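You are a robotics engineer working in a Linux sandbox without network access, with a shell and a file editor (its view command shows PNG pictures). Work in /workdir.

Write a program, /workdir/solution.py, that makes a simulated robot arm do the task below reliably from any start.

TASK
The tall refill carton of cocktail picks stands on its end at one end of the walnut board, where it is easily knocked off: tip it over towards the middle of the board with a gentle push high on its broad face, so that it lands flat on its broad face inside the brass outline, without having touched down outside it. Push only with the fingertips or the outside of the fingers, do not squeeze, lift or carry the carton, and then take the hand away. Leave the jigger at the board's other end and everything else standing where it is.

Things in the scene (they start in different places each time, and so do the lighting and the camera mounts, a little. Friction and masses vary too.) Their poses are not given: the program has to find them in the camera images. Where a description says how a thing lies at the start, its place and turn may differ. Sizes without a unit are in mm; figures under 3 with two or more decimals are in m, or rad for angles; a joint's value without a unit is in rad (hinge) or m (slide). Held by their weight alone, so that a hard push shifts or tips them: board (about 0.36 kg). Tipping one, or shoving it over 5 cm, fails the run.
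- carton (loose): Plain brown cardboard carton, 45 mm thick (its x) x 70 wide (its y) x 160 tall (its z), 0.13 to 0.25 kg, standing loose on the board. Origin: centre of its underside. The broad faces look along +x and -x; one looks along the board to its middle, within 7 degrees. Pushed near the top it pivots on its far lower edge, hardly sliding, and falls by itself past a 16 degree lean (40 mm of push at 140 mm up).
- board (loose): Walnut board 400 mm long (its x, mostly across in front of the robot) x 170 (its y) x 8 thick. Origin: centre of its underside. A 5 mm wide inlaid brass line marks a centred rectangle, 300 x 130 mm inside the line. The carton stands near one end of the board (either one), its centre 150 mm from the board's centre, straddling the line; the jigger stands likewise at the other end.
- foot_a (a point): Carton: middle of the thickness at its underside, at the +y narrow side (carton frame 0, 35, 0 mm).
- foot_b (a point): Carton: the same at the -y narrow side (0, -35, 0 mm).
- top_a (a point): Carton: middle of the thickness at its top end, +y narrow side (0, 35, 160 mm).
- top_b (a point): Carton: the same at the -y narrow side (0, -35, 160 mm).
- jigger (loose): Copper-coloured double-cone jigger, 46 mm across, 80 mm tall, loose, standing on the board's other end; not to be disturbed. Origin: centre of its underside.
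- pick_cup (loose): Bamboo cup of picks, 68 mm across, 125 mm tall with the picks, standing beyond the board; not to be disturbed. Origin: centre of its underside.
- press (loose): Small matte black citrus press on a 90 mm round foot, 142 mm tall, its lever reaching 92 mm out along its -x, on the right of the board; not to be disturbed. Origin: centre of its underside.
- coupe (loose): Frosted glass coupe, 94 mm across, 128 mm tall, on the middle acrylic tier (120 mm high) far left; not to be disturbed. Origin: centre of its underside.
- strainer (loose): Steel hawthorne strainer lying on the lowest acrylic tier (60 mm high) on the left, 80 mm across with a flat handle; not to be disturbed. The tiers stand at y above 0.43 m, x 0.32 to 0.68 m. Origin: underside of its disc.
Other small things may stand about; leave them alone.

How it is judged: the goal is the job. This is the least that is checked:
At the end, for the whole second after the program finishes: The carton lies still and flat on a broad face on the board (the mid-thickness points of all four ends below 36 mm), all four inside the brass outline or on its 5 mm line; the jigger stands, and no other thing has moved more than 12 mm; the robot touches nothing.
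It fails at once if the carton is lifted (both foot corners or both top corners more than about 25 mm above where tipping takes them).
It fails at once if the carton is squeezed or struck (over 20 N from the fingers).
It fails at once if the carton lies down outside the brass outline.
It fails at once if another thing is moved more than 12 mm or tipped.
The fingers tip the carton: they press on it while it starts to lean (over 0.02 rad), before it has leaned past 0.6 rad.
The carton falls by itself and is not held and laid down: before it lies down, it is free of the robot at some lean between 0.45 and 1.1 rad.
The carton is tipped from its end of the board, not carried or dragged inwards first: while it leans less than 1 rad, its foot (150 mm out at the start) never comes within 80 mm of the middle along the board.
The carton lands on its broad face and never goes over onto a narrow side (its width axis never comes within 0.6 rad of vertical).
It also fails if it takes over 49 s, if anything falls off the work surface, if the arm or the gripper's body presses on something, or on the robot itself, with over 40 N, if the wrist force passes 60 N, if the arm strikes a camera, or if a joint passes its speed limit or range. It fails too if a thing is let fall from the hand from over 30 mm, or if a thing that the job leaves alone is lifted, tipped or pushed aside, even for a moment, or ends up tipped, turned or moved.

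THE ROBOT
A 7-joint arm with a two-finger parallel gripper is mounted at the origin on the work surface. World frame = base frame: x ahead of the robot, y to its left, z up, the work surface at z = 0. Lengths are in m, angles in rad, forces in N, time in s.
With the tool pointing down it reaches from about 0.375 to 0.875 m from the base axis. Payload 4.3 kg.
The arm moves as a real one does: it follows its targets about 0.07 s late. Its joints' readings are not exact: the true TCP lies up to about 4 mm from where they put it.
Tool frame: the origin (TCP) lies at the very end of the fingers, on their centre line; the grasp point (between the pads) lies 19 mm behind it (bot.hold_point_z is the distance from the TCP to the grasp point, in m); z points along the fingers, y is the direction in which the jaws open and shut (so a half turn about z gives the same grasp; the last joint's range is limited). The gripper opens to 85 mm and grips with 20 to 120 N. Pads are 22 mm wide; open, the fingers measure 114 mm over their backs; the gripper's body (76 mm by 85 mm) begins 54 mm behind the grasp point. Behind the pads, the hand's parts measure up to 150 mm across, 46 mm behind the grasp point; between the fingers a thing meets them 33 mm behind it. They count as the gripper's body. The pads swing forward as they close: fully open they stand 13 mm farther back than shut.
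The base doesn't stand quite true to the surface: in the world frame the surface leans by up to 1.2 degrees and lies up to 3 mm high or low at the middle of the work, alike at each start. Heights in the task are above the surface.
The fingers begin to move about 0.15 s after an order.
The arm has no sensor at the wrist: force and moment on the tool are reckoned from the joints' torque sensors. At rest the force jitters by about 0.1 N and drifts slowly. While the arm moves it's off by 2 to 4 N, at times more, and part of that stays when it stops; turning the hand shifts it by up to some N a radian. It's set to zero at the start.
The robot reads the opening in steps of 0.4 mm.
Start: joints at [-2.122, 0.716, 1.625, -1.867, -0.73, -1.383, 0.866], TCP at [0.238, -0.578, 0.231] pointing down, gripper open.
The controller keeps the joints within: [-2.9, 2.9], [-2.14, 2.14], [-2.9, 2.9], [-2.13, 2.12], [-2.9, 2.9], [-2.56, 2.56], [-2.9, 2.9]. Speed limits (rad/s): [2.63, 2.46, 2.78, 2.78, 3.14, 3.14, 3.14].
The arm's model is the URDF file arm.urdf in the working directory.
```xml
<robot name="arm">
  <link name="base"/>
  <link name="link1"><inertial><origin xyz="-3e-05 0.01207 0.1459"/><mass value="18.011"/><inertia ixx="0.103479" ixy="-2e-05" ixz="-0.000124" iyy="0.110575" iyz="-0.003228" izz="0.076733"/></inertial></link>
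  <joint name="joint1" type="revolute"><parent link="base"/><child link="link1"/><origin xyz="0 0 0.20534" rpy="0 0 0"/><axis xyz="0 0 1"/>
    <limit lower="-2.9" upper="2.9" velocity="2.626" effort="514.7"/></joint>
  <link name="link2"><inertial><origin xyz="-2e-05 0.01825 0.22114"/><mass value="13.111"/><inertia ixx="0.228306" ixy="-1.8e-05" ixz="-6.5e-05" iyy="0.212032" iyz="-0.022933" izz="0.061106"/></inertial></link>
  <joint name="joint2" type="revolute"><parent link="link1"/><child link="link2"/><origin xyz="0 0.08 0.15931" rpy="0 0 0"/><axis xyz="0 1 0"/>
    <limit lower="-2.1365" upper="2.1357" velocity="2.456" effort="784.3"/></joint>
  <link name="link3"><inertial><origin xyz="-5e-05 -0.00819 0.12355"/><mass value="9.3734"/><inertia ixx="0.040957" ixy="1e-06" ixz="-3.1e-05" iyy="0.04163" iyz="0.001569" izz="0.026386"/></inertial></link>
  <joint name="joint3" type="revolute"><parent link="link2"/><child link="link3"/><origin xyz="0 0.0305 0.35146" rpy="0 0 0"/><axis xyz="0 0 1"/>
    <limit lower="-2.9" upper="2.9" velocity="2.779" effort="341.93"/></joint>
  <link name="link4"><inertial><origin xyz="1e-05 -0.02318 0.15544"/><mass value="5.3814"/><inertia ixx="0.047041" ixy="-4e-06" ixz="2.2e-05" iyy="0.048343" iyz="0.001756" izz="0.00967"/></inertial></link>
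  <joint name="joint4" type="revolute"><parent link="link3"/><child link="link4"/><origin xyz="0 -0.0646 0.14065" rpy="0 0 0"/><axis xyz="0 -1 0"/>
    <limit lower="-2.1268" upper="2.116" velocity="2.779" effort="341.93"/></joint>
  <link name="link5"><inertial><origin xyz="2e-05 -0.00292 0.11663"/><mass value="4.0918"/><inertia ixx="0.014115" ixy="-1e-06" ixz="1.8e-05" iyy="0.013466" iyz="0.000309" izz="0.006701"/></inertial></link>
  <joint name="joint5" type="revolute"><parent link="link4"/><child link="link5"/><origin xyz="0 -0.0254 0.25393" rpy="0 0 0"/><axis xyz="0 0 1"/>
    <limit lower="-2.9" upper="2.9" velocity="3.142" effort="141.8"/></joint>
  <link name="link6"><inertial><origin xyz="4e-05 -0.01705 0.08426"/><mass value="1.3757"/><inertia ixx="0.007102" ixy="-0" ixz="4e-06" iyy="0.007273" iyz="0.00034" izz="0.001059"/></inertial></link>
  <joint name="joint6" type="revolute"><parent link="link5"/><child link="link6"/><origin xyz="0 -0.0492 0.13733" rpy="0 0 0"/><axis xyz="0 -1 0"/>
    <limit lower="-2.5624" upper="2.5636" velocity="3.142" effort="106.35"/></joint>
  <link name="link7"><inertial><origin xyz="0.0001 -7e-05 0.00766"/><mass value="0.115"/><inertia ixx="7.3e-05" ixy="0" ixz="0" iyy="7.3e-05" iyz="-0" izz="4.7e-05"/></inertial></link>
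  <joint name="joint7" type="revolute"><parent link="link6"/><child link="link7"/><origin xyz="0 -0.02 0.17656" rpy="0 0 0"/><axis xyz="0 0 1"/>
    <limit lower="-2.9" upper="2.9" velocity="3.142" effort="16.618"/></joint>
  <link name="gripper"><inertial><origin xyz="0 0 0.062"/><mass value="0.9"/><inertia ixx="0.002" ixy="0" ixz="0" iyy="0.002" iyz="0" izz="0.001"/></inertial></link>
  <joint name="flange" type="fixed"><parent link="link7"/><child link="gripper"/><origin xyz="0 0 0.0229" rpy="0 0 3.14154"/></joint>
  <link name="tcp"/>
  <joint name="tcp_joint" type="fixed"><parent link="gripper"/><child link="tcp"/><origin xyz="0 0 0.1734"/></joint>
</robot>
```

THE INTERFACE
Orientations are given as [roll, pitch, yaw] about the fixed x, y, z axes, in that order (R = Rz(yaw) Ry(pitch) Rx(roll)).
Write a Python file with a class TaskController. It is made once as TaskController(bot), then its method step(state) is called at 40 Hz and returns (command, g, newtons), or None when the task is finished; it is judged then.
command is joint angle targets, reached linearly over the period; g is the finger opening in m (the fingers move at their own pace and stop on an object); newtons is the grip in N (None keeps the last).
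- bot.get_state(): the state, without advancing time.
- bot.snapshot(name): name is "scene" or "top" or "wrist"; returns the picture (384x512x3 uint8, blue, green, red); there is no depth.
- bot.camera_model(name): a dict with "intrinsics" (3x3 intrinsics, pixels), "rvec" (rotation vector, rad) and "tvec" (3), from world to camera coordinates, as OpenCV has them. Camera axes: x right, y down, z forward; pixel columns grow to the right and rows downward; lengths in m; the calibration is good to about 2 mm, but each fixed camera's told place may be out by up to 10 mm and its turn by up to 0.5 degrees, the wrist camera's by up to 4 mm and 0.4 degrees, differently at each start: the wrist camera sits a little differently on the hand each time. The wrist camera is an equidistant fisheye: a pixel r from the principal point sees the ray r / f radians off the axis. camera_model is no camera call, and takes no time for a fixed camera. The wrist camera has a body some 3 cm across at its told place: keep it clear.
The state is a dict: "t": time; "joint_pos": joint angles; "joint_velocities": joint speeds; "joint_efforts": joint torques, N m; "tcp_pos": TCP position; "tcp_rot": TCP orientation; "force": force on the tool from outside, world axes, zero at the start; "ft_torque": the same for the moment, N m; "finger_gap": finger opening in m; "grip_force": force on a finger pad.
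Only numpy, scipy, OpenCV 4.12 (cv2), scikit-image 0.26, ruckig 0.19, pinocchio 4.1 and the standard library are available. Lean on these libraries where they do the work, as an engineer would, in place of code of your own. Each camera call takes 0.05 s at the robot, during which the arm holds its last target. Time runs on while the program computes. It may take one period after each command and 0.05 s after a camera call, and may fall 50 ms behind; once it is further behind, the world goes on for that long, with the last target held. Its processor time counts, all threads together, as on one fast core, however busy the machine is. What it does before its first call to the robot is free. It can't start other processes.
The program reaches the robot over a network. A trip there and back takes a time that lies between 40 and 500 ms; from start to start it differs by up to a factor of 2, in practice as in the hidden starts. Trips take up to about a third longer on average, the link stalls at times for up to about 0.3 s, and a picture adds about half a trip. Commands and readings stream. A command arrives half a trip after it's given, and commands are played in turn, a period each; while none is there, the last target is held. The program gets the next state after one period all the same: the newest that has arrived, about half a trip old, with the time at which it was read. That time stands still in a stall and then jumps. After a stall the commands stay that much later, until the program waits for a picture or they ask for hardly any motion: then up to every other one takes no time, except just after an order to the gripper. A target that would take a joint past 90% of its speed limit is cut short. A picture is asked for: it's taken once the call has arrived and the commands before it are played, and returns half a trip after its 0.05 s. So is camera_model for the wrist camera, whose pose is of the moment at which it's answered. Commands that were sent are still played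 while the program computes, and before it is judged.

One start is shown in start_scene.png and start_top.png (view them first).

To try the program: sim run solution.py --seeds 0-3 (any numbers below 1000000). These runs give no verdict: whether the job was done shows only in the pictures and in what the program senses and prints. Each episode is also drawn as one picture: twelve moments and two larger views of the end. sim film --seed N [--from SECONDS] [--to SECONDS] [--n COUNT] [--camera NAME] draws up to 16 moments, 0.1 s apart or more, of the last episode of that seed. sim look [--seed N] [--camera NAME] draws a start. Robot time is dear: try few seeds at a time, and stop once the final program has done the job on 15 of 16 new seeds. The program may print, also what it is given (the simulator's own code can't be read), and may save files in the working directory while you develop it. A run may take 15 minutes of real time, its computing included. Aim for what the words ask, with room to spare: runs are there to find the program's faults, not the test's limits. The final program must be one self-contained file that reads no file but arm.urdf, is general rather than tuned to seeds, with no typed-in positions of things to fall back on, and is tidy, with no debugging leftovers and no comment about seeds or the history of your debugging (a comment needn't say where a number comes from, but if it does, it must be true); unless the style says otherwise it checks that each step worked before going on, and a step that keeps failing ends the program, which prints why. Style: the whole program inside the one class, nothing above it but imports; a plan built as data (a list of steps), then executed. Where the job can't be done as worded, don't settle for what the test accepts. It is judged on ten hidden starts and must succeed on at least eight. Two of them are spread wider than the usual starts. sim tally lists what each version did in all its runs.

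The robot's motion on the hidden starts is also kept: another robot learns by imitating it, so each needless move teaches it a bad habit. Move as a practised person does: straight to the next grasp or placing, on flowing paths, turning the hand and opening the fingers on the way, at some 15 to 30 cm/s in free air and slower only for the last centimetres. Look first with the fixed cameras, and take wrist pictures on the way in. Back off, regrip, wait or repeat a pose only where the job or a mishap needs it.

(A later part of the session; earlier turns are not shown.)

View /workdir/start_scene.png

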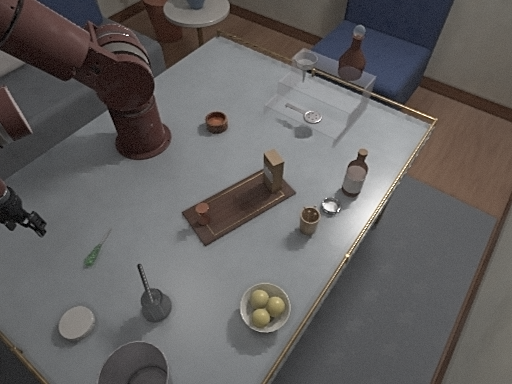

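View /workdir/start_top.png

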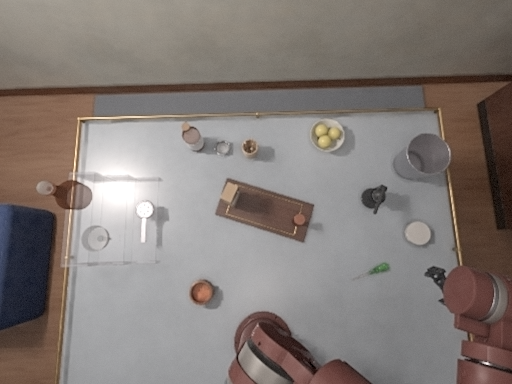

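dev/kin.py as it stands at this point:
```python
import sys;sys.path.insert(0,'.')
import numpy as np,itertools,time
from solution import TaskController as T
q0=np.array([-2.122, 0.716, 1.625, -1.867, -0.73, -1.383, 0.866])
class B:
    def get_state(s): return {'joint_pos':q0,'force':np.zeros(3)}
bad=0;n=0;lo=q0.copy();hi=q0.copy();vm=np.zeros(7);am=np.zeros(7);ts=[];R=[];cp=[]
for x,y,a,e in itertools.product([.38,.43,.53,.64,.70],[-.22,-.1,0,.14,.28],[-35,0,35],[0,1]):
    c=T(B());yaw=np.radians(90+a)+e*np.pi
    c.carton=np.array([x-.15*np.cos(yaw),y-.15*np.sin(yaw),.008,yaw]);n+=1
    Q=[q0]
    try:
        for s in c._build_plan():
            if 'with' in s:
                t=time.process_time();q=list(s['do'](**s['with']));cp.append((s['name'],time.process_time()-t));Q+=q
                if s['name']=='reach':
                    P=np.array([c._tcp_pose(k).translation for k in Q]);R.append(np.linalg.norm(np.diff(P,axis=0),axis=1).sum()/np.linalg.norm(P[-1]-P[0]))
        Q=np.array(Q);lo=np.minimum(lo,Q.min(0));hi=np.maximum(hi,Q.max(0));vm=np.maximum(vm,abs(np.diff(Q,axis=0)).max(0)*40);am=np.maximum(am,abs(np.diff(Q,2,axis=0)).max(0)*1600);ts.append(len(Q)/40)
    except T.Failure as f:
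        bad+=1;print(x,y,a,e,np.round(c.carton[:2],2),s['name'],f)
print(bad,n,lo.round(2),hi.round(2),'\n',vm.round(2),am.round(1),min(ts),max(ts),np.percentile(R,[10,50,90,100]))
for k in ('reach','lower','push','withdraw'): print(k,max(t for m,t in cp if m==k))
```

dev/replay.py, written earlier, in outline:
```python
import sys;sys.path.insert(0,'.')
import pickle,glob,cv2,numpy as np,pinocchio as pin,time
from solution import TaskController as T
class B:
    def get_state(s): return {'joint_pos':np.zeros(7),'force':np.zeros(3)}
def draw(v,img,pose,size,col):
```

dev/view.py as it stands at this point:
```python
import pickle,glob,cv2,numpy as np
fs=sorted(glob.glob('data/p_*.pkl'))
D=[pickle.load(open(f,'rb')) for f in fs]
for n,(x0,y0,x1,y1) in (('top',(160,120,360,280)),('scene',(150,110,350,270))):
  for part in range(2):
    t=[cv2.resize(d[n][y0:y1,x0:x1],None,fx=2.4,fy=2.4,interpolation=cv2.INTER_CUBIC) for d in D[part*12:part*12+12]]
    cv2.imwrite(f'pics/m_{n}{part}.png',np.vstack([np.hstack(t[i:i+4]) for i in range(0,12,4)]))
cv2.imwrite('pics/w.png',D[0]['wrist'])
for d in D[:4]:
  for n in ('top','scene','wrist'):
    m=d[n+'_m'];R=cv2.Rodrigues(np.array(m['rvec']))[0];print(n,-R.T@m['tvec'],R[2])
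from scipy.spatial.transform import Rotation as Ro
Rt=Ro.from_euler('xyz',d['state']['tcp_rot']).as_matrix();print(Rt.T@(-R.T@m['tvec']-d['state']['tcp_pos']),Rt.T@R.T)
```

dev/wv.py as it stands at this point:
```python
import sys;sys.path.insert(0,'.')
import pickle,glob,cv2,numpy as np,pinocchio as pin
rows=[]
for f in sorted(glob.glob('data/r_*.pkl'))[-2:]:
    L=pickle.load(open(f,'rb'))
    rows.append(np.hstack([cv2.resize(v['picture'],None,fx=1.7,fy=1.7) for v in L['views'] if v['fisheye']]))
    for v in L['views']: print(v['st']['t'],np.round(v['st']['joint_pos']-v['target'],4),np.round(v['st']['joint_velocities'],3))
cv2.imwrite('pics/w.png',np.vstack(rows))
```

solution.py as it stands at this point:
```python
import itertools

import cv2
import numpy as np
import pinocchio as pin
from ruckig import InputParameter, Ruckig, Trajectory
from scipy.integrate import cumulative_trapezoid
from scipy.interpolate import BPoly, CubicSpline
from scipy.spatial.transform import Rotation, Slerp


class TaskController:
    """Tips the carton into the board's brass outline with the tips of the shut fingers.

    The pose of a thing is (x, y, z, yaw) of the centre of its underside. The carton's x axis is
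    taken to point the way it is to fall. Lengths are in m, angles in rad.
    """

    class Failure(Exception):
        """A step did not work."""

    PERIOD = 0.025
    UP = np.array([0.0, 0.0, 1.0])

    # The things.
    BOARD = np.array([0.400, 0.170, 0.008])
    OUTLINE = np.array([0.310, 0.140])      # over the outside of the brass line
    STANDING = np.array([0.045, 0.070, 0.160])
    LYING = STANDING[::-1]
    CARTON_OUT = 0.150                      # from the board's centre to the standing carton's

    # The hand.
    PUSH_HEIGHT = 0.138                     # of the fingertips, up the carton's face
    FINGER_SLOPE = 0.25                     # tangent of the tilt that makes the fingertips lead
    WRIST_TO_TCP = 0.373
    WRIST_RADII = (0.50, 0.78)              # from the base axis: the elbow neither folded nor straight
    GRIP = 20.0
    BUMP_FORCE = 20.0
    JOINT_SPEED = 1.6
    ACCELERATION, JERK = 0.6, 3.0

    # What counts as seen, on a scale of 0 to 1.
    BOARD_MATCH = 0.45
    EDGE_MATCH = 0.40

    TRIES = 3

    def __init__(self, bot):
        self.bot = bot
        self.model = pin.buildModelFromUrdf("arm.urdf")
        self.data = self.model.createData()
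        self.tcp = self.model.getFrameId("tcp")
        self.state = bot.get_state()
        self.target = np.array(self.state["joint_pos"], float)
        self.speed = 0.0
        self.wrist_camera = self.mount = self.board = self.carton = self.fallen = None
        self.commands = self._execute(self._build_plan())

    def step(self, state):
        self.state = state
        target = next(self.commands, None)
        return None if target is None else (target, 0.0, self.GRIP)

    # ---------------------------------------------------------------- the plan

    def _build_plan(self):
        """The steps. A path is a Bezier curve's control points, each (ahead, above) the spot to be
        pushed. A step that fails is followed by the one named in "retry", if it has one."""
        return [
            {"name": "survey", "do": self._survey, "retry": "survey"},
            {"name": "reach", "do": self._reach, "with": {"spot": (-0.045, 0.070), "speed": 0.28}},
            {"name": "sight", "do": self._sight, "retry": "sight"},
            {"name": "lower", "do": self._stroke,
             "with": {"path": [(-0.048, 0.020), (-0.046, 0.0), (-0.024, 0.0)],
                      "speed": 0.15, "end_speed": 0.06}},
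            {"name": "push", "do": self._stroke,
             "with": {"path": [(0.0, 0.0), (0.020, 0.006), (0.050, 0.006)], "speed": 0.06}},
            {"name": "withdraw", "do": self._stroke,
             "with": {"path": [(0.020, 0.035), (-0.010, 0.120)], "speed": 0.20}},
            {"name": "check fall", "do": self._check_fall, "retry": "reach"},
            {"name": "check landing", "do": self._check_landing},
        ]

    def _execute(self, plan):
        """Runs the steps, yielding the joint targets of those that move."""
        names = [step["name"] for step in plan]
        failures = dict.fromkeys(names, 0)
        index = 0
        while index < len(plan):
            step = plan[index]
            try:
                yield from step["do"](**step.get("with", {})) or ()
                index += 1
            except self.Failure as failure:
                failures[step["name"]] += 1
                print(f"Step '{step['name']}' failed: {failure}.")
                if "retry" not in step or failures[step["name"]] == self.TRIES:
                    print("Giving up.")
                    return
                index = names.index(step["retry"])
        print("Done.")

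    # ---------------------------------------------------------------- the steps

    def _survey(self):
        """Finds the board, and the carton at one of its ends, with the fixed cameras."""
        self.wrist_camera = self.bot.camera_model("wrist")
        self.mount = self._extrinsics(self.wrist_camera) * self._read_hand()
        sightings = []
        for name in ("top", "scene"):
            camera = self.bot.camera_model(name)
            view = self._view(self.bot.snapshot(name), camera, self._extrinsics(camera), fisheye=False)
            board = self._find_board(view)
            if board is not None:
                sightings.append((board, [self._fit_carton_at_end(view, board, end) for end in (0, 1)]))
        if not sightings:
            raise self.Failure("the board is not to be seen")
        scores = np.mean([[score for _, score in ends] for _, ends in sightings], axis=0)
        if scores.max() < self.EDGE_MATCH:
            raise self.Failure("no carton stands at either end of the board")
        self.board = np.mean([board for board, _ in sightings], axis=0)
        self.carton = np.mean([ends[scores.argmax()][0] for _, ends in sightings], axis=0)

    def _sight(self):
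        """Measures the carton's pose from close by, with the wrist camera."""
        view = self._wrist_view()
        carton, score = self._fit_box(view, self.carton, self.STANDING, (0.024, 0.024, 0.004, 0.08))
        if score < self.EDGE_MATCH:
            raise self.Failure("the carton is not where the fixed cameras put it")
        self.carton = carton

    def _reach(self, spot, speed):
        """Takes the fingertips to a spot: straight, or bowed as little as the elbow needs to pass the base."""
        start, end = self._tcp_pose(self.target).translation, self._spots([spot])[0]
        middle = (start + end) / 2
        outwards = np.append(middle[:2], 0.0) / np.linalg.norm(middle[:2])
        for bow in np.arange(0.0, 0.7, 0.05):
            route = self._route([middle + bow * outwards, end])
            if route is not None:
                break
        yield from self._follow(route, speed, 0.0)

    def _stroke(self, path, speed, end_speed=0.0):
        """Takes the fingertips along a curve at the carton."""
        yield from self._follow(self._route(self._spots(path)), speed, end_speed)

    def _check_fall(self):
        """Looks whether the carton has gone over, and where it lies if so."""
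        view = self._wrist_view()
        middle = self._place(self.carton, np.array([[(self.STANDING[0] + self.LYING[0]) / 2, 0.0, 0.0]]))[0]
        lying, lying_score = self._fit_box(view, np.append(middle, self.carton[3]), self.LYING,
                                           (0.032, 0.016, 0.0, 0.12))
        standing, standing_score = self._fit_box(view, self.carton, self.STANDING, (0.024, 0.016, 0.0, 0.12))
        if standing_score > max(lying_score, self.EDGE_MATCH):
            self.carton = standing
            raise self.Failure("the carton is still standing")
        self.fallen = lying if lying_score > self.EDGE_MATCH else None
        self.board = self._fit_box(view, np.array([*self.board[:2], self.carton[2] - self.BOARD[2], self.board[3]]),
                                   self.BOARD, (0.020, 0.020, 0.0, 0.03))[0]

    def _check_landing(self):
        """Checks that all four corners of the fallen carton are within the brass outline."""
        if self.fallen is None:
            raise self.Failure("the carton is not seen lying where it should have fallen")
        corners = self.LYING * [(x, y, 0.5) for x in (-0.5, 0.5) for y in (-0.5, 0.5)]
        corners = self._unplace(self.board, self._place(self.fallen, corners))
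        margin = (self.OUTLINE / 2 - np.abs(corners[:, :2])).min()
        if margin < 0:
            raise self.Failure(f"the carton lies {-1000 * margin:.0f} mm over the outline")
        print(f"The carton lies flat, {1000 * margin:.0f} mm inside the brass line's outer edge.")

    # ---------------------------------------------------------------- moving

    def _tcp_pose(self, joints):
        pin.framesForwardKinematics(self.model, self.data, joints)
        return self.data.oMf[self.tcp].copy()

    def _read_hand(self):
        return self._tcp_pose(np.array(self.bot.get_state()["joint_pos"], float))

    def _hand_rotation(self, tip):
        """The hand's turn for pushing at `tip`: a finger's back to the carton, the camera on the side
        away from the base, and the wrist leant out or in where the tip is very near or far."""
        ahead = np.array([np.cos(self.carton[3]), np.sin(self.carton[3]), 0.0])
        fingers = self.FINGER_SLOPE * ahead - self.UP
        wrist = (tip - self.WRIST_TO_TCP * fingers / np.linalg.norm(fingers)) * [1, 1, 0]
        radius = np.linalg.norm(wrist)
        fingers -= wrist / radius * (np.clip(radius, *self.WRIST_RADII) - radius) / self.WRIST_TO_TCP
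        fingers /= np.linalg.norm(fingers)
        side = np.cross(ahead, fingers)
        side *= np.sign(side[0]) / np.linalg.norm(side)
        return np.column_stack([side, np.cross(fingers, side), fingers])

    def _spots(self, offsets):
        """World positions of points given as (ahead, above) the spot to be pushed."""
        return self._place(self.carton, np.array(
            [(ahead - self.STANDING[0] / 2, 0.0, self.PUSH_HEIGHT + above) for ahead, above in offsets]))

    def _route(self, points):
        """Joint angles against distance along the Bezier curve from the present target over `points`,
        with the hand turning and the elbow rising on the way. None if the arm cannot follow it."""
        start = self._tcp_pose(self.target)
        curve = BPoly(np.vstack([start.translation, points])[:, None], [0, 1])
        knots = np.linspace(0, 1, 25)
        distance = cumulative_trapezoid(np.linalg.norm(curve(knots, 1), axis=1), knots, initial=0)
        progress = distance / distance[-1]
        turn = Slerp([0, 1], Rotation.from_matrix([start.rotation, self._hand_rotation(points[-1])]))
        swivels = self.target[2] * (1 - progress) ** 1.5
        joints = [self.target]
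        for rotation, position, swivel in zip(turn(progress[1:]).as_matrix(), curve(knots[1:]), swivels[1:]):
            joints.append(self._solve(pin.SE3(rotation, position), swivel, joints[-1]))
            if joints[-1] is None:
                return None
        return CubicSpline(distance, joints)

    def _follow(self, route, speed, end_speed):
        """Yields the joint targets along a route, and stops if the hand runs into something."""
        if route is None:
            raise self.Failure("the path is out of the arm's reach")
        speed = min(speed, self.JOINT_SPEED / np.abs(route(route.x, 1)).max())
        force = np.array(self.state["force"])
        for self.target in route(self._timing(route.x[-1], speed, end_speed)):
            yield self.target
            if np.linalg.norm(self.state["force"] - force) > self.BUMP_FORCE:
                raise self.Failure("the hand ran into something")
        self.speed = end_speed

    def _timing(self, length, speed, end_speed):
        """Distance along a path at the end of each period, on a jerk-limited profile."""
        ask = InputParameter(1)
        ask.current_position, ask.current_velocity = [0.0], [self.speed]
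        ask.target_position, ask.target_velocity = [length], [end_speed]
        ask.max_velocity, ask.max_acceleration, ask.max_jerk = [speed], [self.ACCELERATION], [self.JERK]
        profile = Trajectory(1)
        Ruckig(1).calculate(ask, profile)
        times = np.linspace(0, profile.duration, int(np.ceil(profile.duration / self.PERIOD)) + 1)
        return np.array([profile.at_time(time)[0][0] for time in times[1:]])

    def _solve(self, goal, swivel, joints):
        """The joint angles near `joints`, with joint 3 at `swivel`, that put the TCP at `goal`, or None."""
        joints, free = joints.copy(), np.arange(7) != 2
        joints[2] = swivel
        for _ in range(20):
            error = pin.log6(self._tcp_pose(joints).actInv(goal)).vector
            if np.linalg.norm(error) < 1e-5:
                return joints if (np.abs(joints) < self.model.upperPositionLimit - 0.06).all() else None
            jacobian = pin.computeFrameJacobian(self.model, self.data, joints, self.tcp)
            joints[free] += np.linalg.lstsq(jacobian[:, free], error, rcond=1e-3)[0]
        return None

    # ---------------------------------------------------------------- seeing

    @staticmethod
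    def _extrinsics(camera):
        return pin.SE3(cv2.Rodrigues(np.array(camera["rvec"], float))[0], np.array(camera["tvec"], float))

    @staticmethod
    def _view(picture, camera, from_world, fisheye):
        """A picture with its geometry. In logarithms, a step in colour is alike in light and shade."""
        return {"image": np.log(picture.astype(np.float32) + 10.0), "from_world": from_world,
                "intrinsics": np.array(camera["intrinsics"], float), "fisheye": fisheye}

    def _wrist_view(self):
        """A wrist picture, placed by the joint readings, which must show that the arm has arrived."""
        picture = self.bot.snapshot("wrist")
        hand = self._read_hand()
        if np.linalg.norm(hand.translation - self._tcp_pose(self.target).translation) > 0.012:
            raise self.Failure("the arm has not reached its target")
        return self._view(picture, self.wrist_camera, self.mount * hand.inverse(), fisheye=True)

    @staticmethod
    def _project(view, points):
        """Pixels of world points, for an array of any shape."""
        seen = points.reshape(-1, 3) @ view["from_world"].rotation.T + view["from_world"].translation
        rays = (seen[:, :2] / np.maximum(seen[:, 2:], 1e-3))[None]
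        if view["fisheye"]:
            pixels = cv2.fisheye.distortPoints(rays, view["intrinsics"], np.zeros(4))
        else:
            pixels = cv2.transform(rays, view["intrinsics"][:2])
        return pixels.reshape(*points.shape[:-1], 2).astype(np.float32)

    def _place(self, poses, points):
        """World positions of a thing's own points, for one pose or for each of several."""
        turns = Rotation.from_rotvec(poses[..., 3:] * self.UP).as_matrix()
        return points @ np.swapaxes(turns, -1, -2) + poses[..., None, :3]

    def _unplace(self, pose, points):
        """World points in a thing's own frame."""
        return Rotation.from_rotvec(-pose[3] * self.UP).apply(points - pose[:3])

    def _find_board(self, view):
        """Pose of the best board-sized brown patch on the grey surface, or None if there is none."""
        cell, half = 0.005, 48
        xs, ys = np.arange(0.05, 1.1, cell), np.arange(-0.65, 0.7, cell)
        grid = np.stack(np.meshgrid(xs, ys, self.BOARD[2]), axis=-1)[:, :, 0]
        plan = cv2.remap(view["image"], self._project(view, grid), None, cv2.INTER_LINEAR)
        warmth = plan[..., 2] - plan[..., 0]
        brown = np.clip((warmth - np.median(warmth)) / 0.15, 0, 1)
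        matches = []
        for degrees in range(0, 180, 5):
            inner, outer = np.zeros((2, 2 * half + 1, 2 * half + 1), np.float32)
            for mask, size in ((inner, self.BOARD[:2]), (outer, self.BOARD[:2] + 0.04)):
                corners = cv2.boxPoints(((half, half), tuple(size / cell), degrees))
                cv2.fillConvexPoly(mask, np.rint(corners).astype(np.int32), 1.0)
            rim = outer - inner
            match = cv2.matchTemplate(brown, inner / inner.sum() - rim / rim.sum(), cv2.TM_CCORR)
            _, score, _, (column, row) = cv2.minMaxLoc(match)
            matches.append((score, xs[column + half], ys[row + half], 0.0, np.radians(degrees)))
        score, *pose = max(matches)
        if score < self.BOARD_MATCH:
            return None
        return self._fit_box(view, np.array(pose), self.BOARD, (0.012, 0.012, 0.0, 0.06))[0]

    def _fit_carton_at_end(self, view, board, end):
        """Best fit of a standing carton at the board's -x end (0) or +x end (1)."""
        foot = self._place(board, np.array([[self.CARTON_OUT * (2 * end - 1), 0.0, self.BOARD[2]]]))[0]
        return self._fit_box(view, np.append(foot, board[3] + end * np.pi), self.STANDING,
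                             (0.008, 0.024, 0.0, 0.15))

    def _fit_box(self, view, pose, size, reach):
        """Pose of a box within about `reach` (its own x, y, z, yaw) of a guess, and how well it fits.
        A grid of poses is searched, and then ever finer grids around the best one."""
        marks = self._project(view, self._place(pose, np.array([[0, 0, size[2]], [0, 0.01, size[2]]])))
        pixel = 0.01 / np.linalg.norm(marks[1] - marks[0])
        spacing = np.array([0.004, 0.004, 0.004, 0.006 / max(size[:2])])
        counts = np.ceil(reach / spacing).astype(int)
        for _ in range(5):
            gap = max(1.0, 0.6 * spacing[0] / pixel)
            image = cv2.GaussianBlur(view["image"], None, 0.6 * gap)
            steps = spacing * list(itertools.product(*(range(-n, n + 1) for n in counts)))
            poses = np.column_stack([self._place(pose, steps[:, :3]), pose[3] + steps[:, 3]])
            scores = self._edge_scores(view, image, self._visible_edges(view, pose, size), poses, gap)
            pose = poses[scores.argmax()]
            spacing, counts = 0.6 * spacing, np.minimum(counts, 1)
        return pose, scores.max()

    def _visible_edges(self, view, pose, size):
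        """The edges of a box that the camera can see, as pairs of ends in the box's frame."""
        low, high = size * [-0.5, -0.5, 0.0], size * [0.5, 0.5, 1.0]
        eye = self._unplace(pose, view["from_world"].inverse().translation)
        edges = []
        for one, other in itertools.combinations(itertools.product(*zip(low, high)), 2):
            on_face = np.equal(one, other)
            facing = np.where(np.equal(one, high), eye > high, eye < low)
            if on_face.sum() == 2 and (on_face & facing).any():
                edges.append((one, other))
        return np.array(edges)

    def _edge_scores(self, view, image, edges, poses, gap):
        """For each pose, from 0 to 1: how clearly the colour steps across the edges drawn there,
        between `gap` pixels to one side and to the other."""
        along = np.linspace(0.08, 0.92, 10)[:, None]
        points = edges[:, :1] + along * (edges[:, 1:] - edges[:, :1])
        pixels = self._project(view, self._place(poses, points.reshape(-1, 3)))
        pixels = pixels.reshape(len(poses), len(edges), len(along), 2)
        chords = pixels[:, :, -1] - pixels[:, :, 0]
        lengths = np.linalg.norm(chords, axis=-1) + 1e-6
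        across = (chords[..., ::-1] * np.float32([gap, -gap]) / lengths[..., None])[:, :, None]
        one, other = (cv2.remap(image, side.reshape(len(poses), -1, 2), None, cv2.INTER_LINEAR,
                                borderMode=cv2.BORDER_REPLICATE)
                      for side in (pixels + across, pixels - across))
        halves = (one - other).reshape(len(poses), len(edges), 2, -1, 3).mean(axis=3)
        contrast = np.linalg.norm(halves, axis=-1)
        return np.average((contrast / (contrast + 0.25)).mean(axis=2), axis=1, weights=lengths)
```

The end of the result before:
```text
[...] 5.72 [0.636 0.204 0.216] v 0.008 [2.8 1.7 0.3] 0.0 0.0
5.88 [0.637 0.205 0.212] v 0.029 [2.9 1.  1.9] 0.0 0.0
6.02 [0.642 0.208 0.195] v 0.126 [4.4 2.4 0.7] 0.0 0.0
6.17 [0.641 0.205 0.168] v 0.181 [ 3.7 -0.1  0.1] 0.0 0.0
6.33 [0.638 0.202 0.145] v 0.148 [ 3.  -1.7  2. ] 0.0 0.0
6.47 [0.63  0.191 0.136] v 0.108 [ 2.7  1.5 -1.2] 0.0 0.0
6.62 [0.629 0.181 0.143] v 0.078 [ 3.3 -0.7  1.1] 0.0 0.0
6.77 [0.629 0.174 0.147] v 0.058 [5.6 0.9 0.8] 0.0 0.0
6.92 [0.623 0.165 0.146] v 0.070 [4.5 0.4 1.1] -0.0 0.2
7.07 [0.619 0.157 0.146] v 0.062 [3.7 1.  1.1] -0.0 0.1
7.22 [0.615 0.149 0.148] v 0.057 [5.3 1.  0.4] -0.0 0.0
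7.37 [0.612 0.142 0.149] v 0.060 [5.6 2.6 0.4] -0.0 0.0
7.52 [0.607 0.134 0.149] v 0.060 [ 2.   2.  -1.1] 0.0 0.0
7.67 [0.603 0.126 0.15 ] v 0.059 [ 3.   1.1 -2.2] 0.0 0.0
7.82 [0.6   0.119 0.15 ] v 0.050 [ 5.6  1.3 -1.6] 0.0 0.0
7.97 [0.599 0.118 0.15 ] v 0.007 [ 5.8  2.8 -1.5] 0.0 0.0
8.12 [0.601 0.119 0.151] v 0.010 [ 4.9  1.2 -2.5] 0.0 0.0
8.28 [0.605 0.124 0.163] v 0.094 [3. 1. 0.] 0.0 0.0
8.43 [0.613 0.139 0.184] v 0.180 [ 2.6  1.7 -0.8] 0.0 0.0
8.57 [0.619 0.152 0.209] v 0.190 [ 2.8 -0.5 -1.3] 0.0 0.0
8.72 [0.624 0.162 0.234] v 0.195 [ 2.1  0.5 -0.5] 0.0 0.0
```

```bash
cd /workdir; python - <<'E'
s=open('solution.py').read()
s=s.replace('"spot": (-0.045, 0.070)','"spot": (-0.050, 0.068)')
s=s.replace('''[(-0.048, 0.020), (-0.046, 0.0), (-0.024, 0.0)],
                      "speed": 0.15,''','''[(-0.050, 0.030), (-0.042, 0.002), (-0.020, 0.0)],
                      "speed": 0.11,''')
s=s.replace("[(0.0, 0.0), (0.020, 0.006), (0.050, 0.006)]","[(0.0, 0.0), (0.020, 0.006), (0.052, 0.006)]")
open('solution.py','w').write(s)
import pickle,glob,cv2,numpy as np
fs=sorted(glob.glob('data/p_*.pkl'))
d=pickle.load(open(fs[0],'rb'))
P=[np.array(d[n+'_m']['intrinsics'])@np.c_[cv2.Rodrigues(np.array(d[n+'_m']['rvec']))[0],d[n+'_m']['tvec']] for n in('top','scene')]
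X=cv2.triangulatePoints(P[0],P[1],np.array([[185.5],[128.]]),np.array([[361.],[154.]]));X=X/X[3];print(X.ravel(),[(p@X/(p@X)[2]).ravel() for p in P])
cv2.imwrite('pics/w.png',np.hstack([cv2.resize(d['top'][110:170,160:220],None,fx=8,fy=8),cv2.resize(d['scene'][140:200,330:390],None,fx=8,fy=8)]))
E
python dev/kin.py
```

View /workdir/pics/w.png

```text
[0.83882489 0.29248197 0.19967324 1.        ] [array([185.10441821, 127.50135759,   1.        ]), array([360.54657343, 154.16981548,   1.        ])]
0.38 -0.22 35 1 [ 0.29 -0.1 ] reach the path is out of the arm's reach
0.38 -0.1 35 1 [0.29 0.02] reach the path is out of the arm's reach
0.38 0 35 1 [0.29 0.12] reach the path is out of the arm's reach
0.38 0.14 35 1 [0.29 0.26] reach the path is out of the arm's reach
4 150 [-2.12  0.23 -0.   -2.05 -0.73 -1.69 -1.27] [ 1.3   1.04  1.62 -0.7   0.33 -0.61  1.44] 
 [1.38 0.83 1.49 0.9  1.05 0.86 1.46] [3.7 5.  7.5 7.5 5.4 8.4 7.3] 5.5 8.575 [1.00000003 1.00000028 1.05833414 1.19569229]
reach 0.010543863999999958
lower 0.0021115309999999443
push 0.002175180999999915
withdraw 0.0021068710000000657
```

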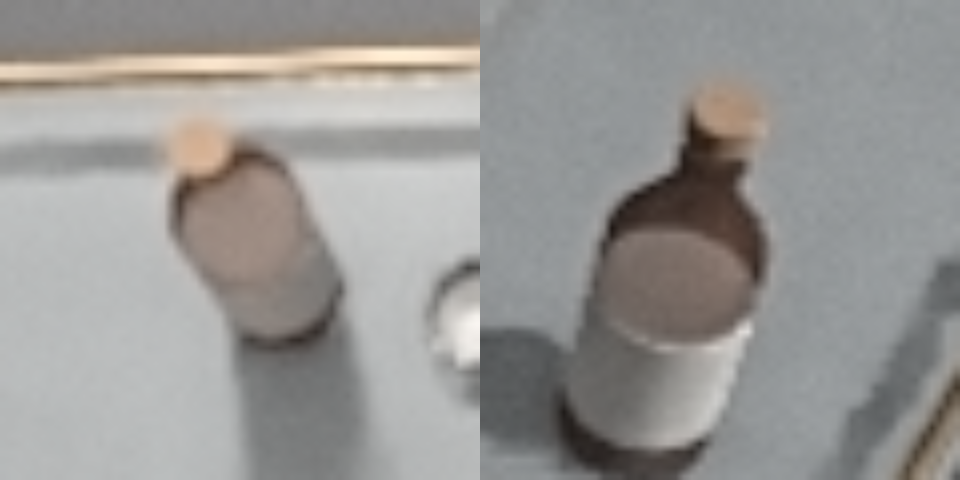

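```bash
cd /workdir; python - <<'E'
s=open('solution.py').read()
a=s.index("        sightings = []\n");b=s.index("    def _sight(")
s=s[:a]+'''        sightings = []
        for name in ("top", "scene"):
            camera = self.bot.camera_model(name)
            view = self._view(self.bot.snapshot(name), camera, self._extrinsics(camera), fisheye=False)
            sightings.append((view, *self._find_board(view)))
        _, clearest, match = max(sightings, key=lambda sighting: sighting[2])
        if match < self.BOARD_MATCH:
            raise self.Failure("the board is not to be seen")
        agreeing = [(view, board) for view, board, _ in sightings
                    if (np.abs(board - clearest) < self.CAMERAS_AGREE).all()]
        fits = [[self._fit_carton_at_end(view, board, end) for view, board in agreeing] for end in (0, 1)]
        poses, scores = zip(*max(fits, key=lambda end: sum(score for _, score in end)))
        if max(scores) < self.EDGE_MATCH:
            raise self.Failure("no carton stands at either end of the board")
        self.board = np.mean([board for _, board in agreeing], axis=0)
        self.carton = np.average(poses, axis=0, weights=scores)

'''+s[b:]
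s=s.replace('''        if score < self.BOARD_MATCH:
            return None
''','').replace("self.BOARD, (0.012, 0.012, 0.0, 0.06))[0]","self.BOARD, (0.012, 0.012, 0.0, 0.06))[0], score")
s=s.replace("on the grey surface, or None if there is none.","on the grey surface, and how well it matches.")
s=s.replace('''    # What counts as seen, on a scale of 0 to 1.
    BOARD_MATCH = 0.45
    EDGE_MATCH = 0.40
''','''    # What counts as seen.
    BOARD_MATCH = 0.45
    EDGE_MATCH = 0.40
    CAMERAS_AGREE = (0.045, 0.045, 0.045, 0.1)  # two poses this close are of the same board
''').replace("WRIST_RADII = (0.50","WRIST_RADII = (0.51")
open('solution.py','w').write(s)
E
cat > dev/sv.py <<'E'
import sys;sys.path.insert(0,'.')
import pickle,glob,cv2,numpy as np
from solution import TaskController as T
rng=np.random.default_rng(0)
class B:
    def __init__(s,d,f): s.d,s.f=d,f
    def get_state(s): return s.d['state']
    def camera_model(s,n): return s.d[n+'_m']
    def snapshot(s,n): return np.clip(s.f(s.d[n].astype(float),n),0,255).astype(np.uint8)
def glare(im,n):
    y,x=np.mgrid[:384,:512];cx,cy=rng.uniform(200,320),rng.uniform(150,240)
    return im+120*np.exp(-((x-cx)**2+(y-cy)**2)/2/40**2)[...,None]
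mods={'plain':lambda i,n:i,'dark':lambda i,n:i*.5+rng.normal(0,2,i.shape),'bright':lambda i,n:i*1.5,'warm':lambda i,n:i*[.8,1,1.15],'glare':glare,'noscene':lambda i,n:i*(n=='top'),'notop':lambda i,n:i*(n!='top')}
D=[pickle.load(open(f,'rb')) for f in sorted(glob.glob('data/p_*.pkl'))];ref={}
for m,f in mods.items():
    e=[]
    for i,d in enumerate(D):
        c=T(B(d,f))
        try: c._survey()
        except T.Failure as x: e.append(-1);continue
        ref.setdefault(i,c.carton);e.append(round(1e3*np.linalg.norm(c.carton[:2]-ref[i][:2])))
    print(m,e)
print(np.round([r[1] for r in ref.values()],2))
E
python dev/sv.py; python dev/kin.py | head -6
```

```text
plain [0, 0, 0, 0, 0, 0, 0, 0, 0, 0, 0, 0, 0, 0, 0, 0, 0, 0, 0, 0, 0, 0, 0, 0]
dark [0, 1, 0, 1, 0, 1, 0, 0, 0, 0, 1, 1, 0, 0, 3, 0, 1, 3, 0, 0, 0, 0, 0, 0]
bright [0, 1, 0, 0, 0, 0, 0, 0, 0, 0, 0, 0, 0, 2, 0, 0, 0, 0, 0, 0, 0, 0, 0, 0]
warm [0, 0, 0, 0, 0, 1, 0, 0, 0, 0, 0, 0, 0, 0, 0, 0, 0, 0, 0, 0, 0, 0, 0, 0]
glare [0, 0, 2, 1, 0, 3, 0, 1, 1, 1, 2, 0, 1, 0, 0, 0, 1, 3, 1, 1, 0, 1, 1, 0]
noscene [11, 8, 8, 2, 6, 4, 3, 7, 5, 7, 4, 8, 311, 4, 1, 3, 14, 8, 4, 9, 4, 6, 2, 5]
notop [10, 9, 8, 3, 6, 3, 3, 6, 5, 12, 5, 7, 6, 6, 1, 3, 12, 8, 7, 10, 6, 7, 3, 6]
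[ 0.26  0.21  0.09  0.08 -0.15  0.15 -0.27 -0.17  0.34 -0.07  0.03  0.33
  0.26 -0.21 -0.25 -0.1  -0.29  0.19 -0.07  0.07 -0.07 -0.04 -0.13  0.11]
0.38 -0.22 35 1 [ 0.29 -0.1 ] lower the path is out of the arm's reach
0.38 -0.1 35 1 [0.29 0.02] reach the path is out of the arm's reach
0.38 0 35 1 [0.29 0.12] reach the path is out of the arm's reach
0.38 0.14 35 1 [0.29 0.26] reach the path is out of the arm's reach
4 150 [-2.12  0.23 -0.   -2.05 -0.73 -1.69 -1.27] [ 1.3   1.04  1.62 -0.7   0.33 -0.61  1.44] 
 [1.38 0.83 1.49 0.9  1.05 0.86 1.46] [3.7 5.  7.5 7.5 5.4 8.4 7.3] 5.5 8.575 [1.00000003 1.00000028 1.05706985 1.16834341]
```

```bash
cd /workdir; cat solution.py dev/wrap.txt > dev/logged.py; sim run dev/logged.py --seeds 100-107 | grep -v "fit \|drawn\|printed"; python dev/replay.py 8
```

View /workdir/pics/w.png

```text
seed 100: ran (8.71 s, 0.13 s of it while the program computed)
  peaks (forces smoothed over 0.04 s; joint_speed as a share of its limit): {'wrist_N': 0.89, 'joint_speed': 0.43}
    id 601700079
    The carton lies flat, 5 mm inside the brass line's outer edge.
    Done.
    t 7.05 maxF 4.7
seed 101: ran (11.1 s, 0.16 s of it while the program computed)
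  peaks (forces smoothed over 0.04 s; joint_speed as a share of its limit): {'wrist_N': 2.35, 'joint_speed': 0.39}
    id 587302354
    The carton lies flat, 23 mm inside the brass line's outer edge.
    Done.
    t 9.2167 maxF 6.9
seed 102: ran (10.08 s, 0.15 s of it while the program computed)
  peaks (forces smoothed over 0.04 s; joint_speed as a share of its limit): {'wrist_N': 1.55, 'joint_speed': 0.41}
    id 618101950
    The carton lies flat, 23 mm inside the brass line's outer edge.
    Done.
    t 8.325 maxF 4.4
seed 103: ran (8.55 s, 0.15 s of it while the program computed)
  peaks (forces smoothed over 0.04 s; joint_speed as a share of its limit): {'wrist_N': 0.84, 'joint_speed': 0.51}
    id 583002989
    The carton lies flat, 31 mm inside the brass line's outer edge.
    Done.
    t 6.8333 maxF 4.5
seed 104: ran (8.49 s, 0.18 s of it while the program computed)
  peaks (forces smoothed over 0.04 s; joint_speed as a share of its limit): {'wrist_N': 1.05, 'joint_speed': 0.53}
    id 591200377
    The carton lies flat, 26 mm inside the brass line's outer edge.
    Done.
    t 6.8 maxF 4.1
seed 105: ran (10.51 s, 0.16 s of it while the program computed)
  peaks (forces smoothed over 0.04 s; joint_speed as a share of its limit): {'wrist_N': 2.07, 'joint_speed': 0.38}
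    id 611003646
    The carton lies flat, 26 mm inside the brass line's outer edge.
    Done.
    t 8.7917 maxF 5.1
seed 106: ran (8.7 s, 0.14 s of it while the program computed)
  peaks (forces smoothed over 0.04 s; joint_speed as a share of its limit): {'wrist_N': 1.1, 'joint_speed': 0.54}
    id 604103568
    The carton lies flat, 19 mm inside the brass line's outer edge.
    Done.
    t 6.8333 maxF 5.2
seed 107: ran (10.16 s, 0.13 s of it while the program computed)
  peaks (forces smoothed over 0.04 s; joint_speed as a share of its limit): {'wrist_N': 2.37, 'joint_speed': 0.42}
    id 592600692
    The carton lies flat, 21 mm inside the brass line's outer edge.
    Done.
    t 8.3583 maxF 7.5
8 run
_583002989 t0.10 scores [0.61 0.63 0.4  0.66] corr [-8.  3. -6.] on board [-144.   -4.] 2.0 slide [-1. -1.] -0.3 The carton lies flat, 31 mm inside the brass line's outer edge.
_601700079 t0.11 scores [0.59 0.57 0.38 0.52] corr [ 4.  4. -6.] on board [-144.   10.] 5.5 slide [5. 0.] 1.7 The carton lies flat, 5 mm inside the brass line's outer edge.
_618101950 t0.13 scores [0.61 0.73 0.36 0.71] corr [ 2.  4. -8.] on board [-156.   -1.] 0.9 slide [1. 2.] -0.5 The carton lies flat, 23 mm inside the brass line's outer edge.
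_587302354 t0.11 scores [0.57 0.7  0.39 0.73] corr [-1.  1. -1.] on board [-154.   -1.] -2.0 slide [1. 2.] 0.0 The carton lies flat, 23 mm inside the brass line's outer edge.
_591200377 t0.13 scores [0.51 0.62 0.43 0.6 ] corr [-4. -3. -6.] on board [-154.    5.] -0.4 slide [ 3. -3.] -0.7 The carton lies flat, 26 mm inside the brass line's outer edge.
_604103568 t0.13 scores [0.57 0.64 0.42 0.6 ] corr [-1. -5. -5.] on board [-142.   -2.] -4.1 slide [ 3. -0.] 0.0 The carton lies flat, 19 mm inside the brass line's outer edge.
_611003646 t0.13 scores [0.59 0.72 0.4  0.66] corr [11.  4.  2.] on board [-150.   -0.] 0.8 slide [-1.  1.] -0.3 The carton lies flat, 26 mm inside the brass line's outer edge.
_592600692 t0.13 scores [0.57 0.7  0.4  0.73] corr [-8.  1. -3.] on board [-146.  -10.] 7.8 slide [1. 2.] -1.3 The carton lies flat, 21 mm inside the brass line's outer edge.
```

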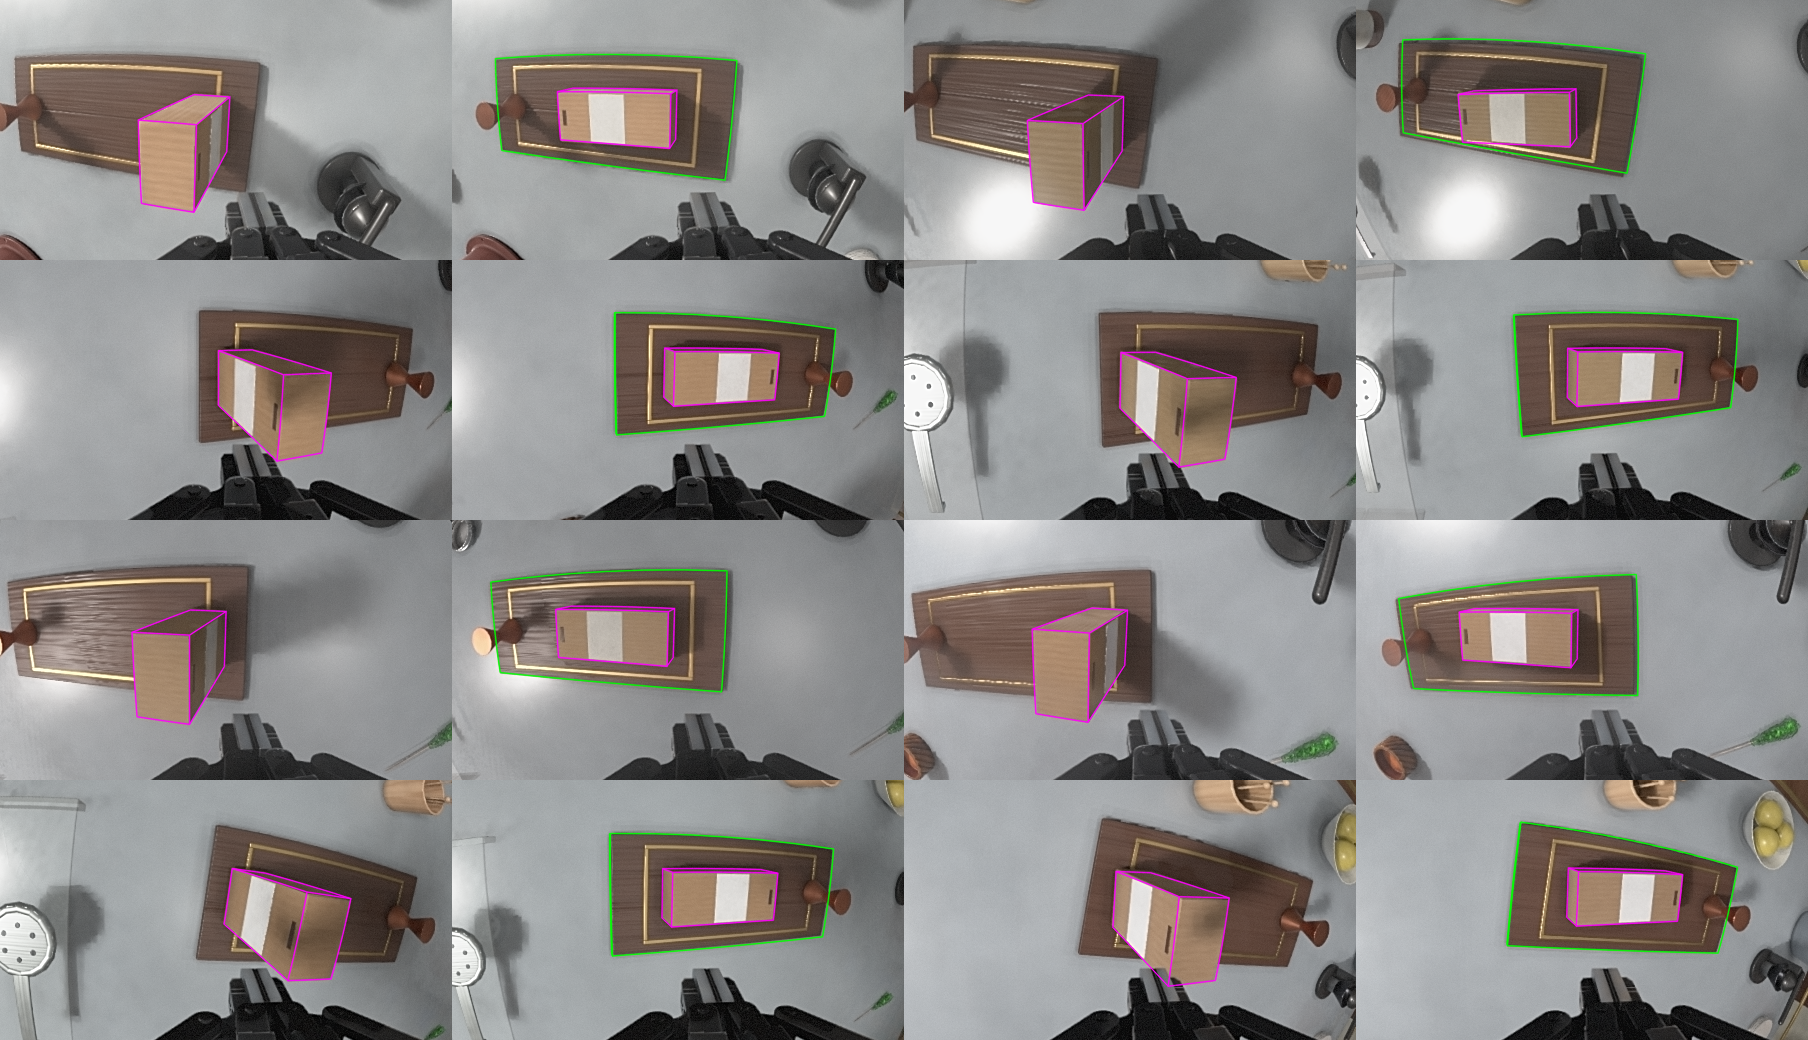

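```bash
cd /workdir; python - <<'E'
s=open('solution.py').read()
s=s.replace('''        self.board = self._fit_box(view, np.array([*self.board[:2], self.carton[2] - self.BOARD[2], self.board[3]]),
                                   self.BOARD, (0.020, 0.020, 0.0, 0.03))[0]
''','''        self.board = self._fit_box(view, self.board, self.BOARD, (0.020, 0.020, 0.008, 0.03))[0]
''').replace("(0.032, 0.016, 0.0, 0.12))","(0.024, 0.012, 0.004, 0.10))")
open('solution.py','w').write(s)
E
python dev/replay.py 10; python - <<'E'
import sys;sys.path.insert(0,'dev')
from replay import *
L=pickle.load(open(glob.glob('data/r_*601700079.pkl')[0],'rb'));W=L['views'][-1];v=mk(W)
c.board,c.carton=W['board'],W['carton'];c._wrist_view=lambda:v;c._check_fall();im=W['picture'].copy();draw(v,im,c.fallen,c.LYING,(255,0,255));draw(v,im,c.board,c.BOARD,(0,255,0));print(c.board,c.fallen)
cv2.imwrite('pics/w.png',cv2.resize(np.hstack([W['picture'][60:240,80:370],im[60:240,80:370]]),None,fx=3,fy=3,interpolation=cv2.INTER_CUBIC))
E
ls pics
```

View /workdir/pics/w.png

```text
_602505099 t0.10 scores [0.62 0.65 0.32 0.68] corr [7. 1. 1.] on board [-150.    4.] -1.0 slide [2. 2.] 0.8 The carton lies flat, 30 mm inside the brass line's outer edge.
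_607202621 t0.11 scores [0.54 0.66 0.31 0.64] corr [-4. 10. -2.] on board [-154.   -4.] -4.7 slide [1. 1.] 0.2 The carton lies flat, 18 mm inside the brass line's outer edge.
_583002989 t0.11 scores [0.61 0.63 0.4  0.66] corr [-8.  3. -6.] on board [-144.   -4.] 2.1 slide [-1. -1.] -0.3 The carton lies flat, 31 mm inside the brass line's outer edge.
_601700079 t0.12 scores [0.59 0.58 0.38 0.68] corr [ 4.  4. -6.] on board [-143.    7.] 5.4 slide [4. 0.] 1.8 The carton lies flat, 8 mm inside the brass line's outer edge.
_618101950 t0.11 scores [0.61 0.73 0.36 0.73] corr [ 2.  4. -8.] on board [-156.    0.] 0.8 slide [2. 2.] -0.3 The carton lies flat, 23 mm inside the brass line's outer edge.
_587302354 t0.11 scores [0.57 0.7  0.39 0.74] corr [-1.  1. -1.] on board [-154.   -0.] -2.0 slide [1. 2.] 0.0 The carton lies flat, 23 mm inside the brass line's outer edge.
_591200377 t0.12 scores [0.51 0.63 0.43 0.65] corr [-4. -3. -6.] on board [-146.    8.] -0.7 slide [ 2. -3.] -1.1 The carton lies flat, 28 mm inside the brass line's outer edge.
_604103568 t0.11 scores [0.57 0.64 0.42 0.65] corr [-1. -5. -5.] on board [-142.   -1.] -4.2 slide [ 3. -0.] 0.0 The carton lies flat, 20 mm inside the brass line's outer edge.
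_611003646 t0.11 scores [0.59 0.72 0.4  0.72] corr [11.  4.  2.] on board [-151.    0.] 0.8 slide [0. 1.] -0.5 The carton lies flat, 26 mm inside the brass line's outer edge.
_592600692 t0.10 scores [0.57 0.71 0.4  0.75] corr [-8.  1. -3.] on board [-147.  -10.] 7.8 slide [4. 1.] -1.1 The carton lies flat, 20 mm inside the brass line's outer edge.
[0.62821286 0.06030117 0.0056576  1.14028401] [0.59668079 0.03368639 0.0050816  1.26730104]
film_26_1.png
film_26_4.png
film_34_100.png
film_34_101.png
film_34_102.png
film_34_103.png
film_34_104.png
film_34_105.png
film_34_106.png
film_34_107.png
look_1.png
look_2.png
m_scene0.png
m_scene1.png
m_top0.png
m_top1.png
part_0_4.png
w.png
```

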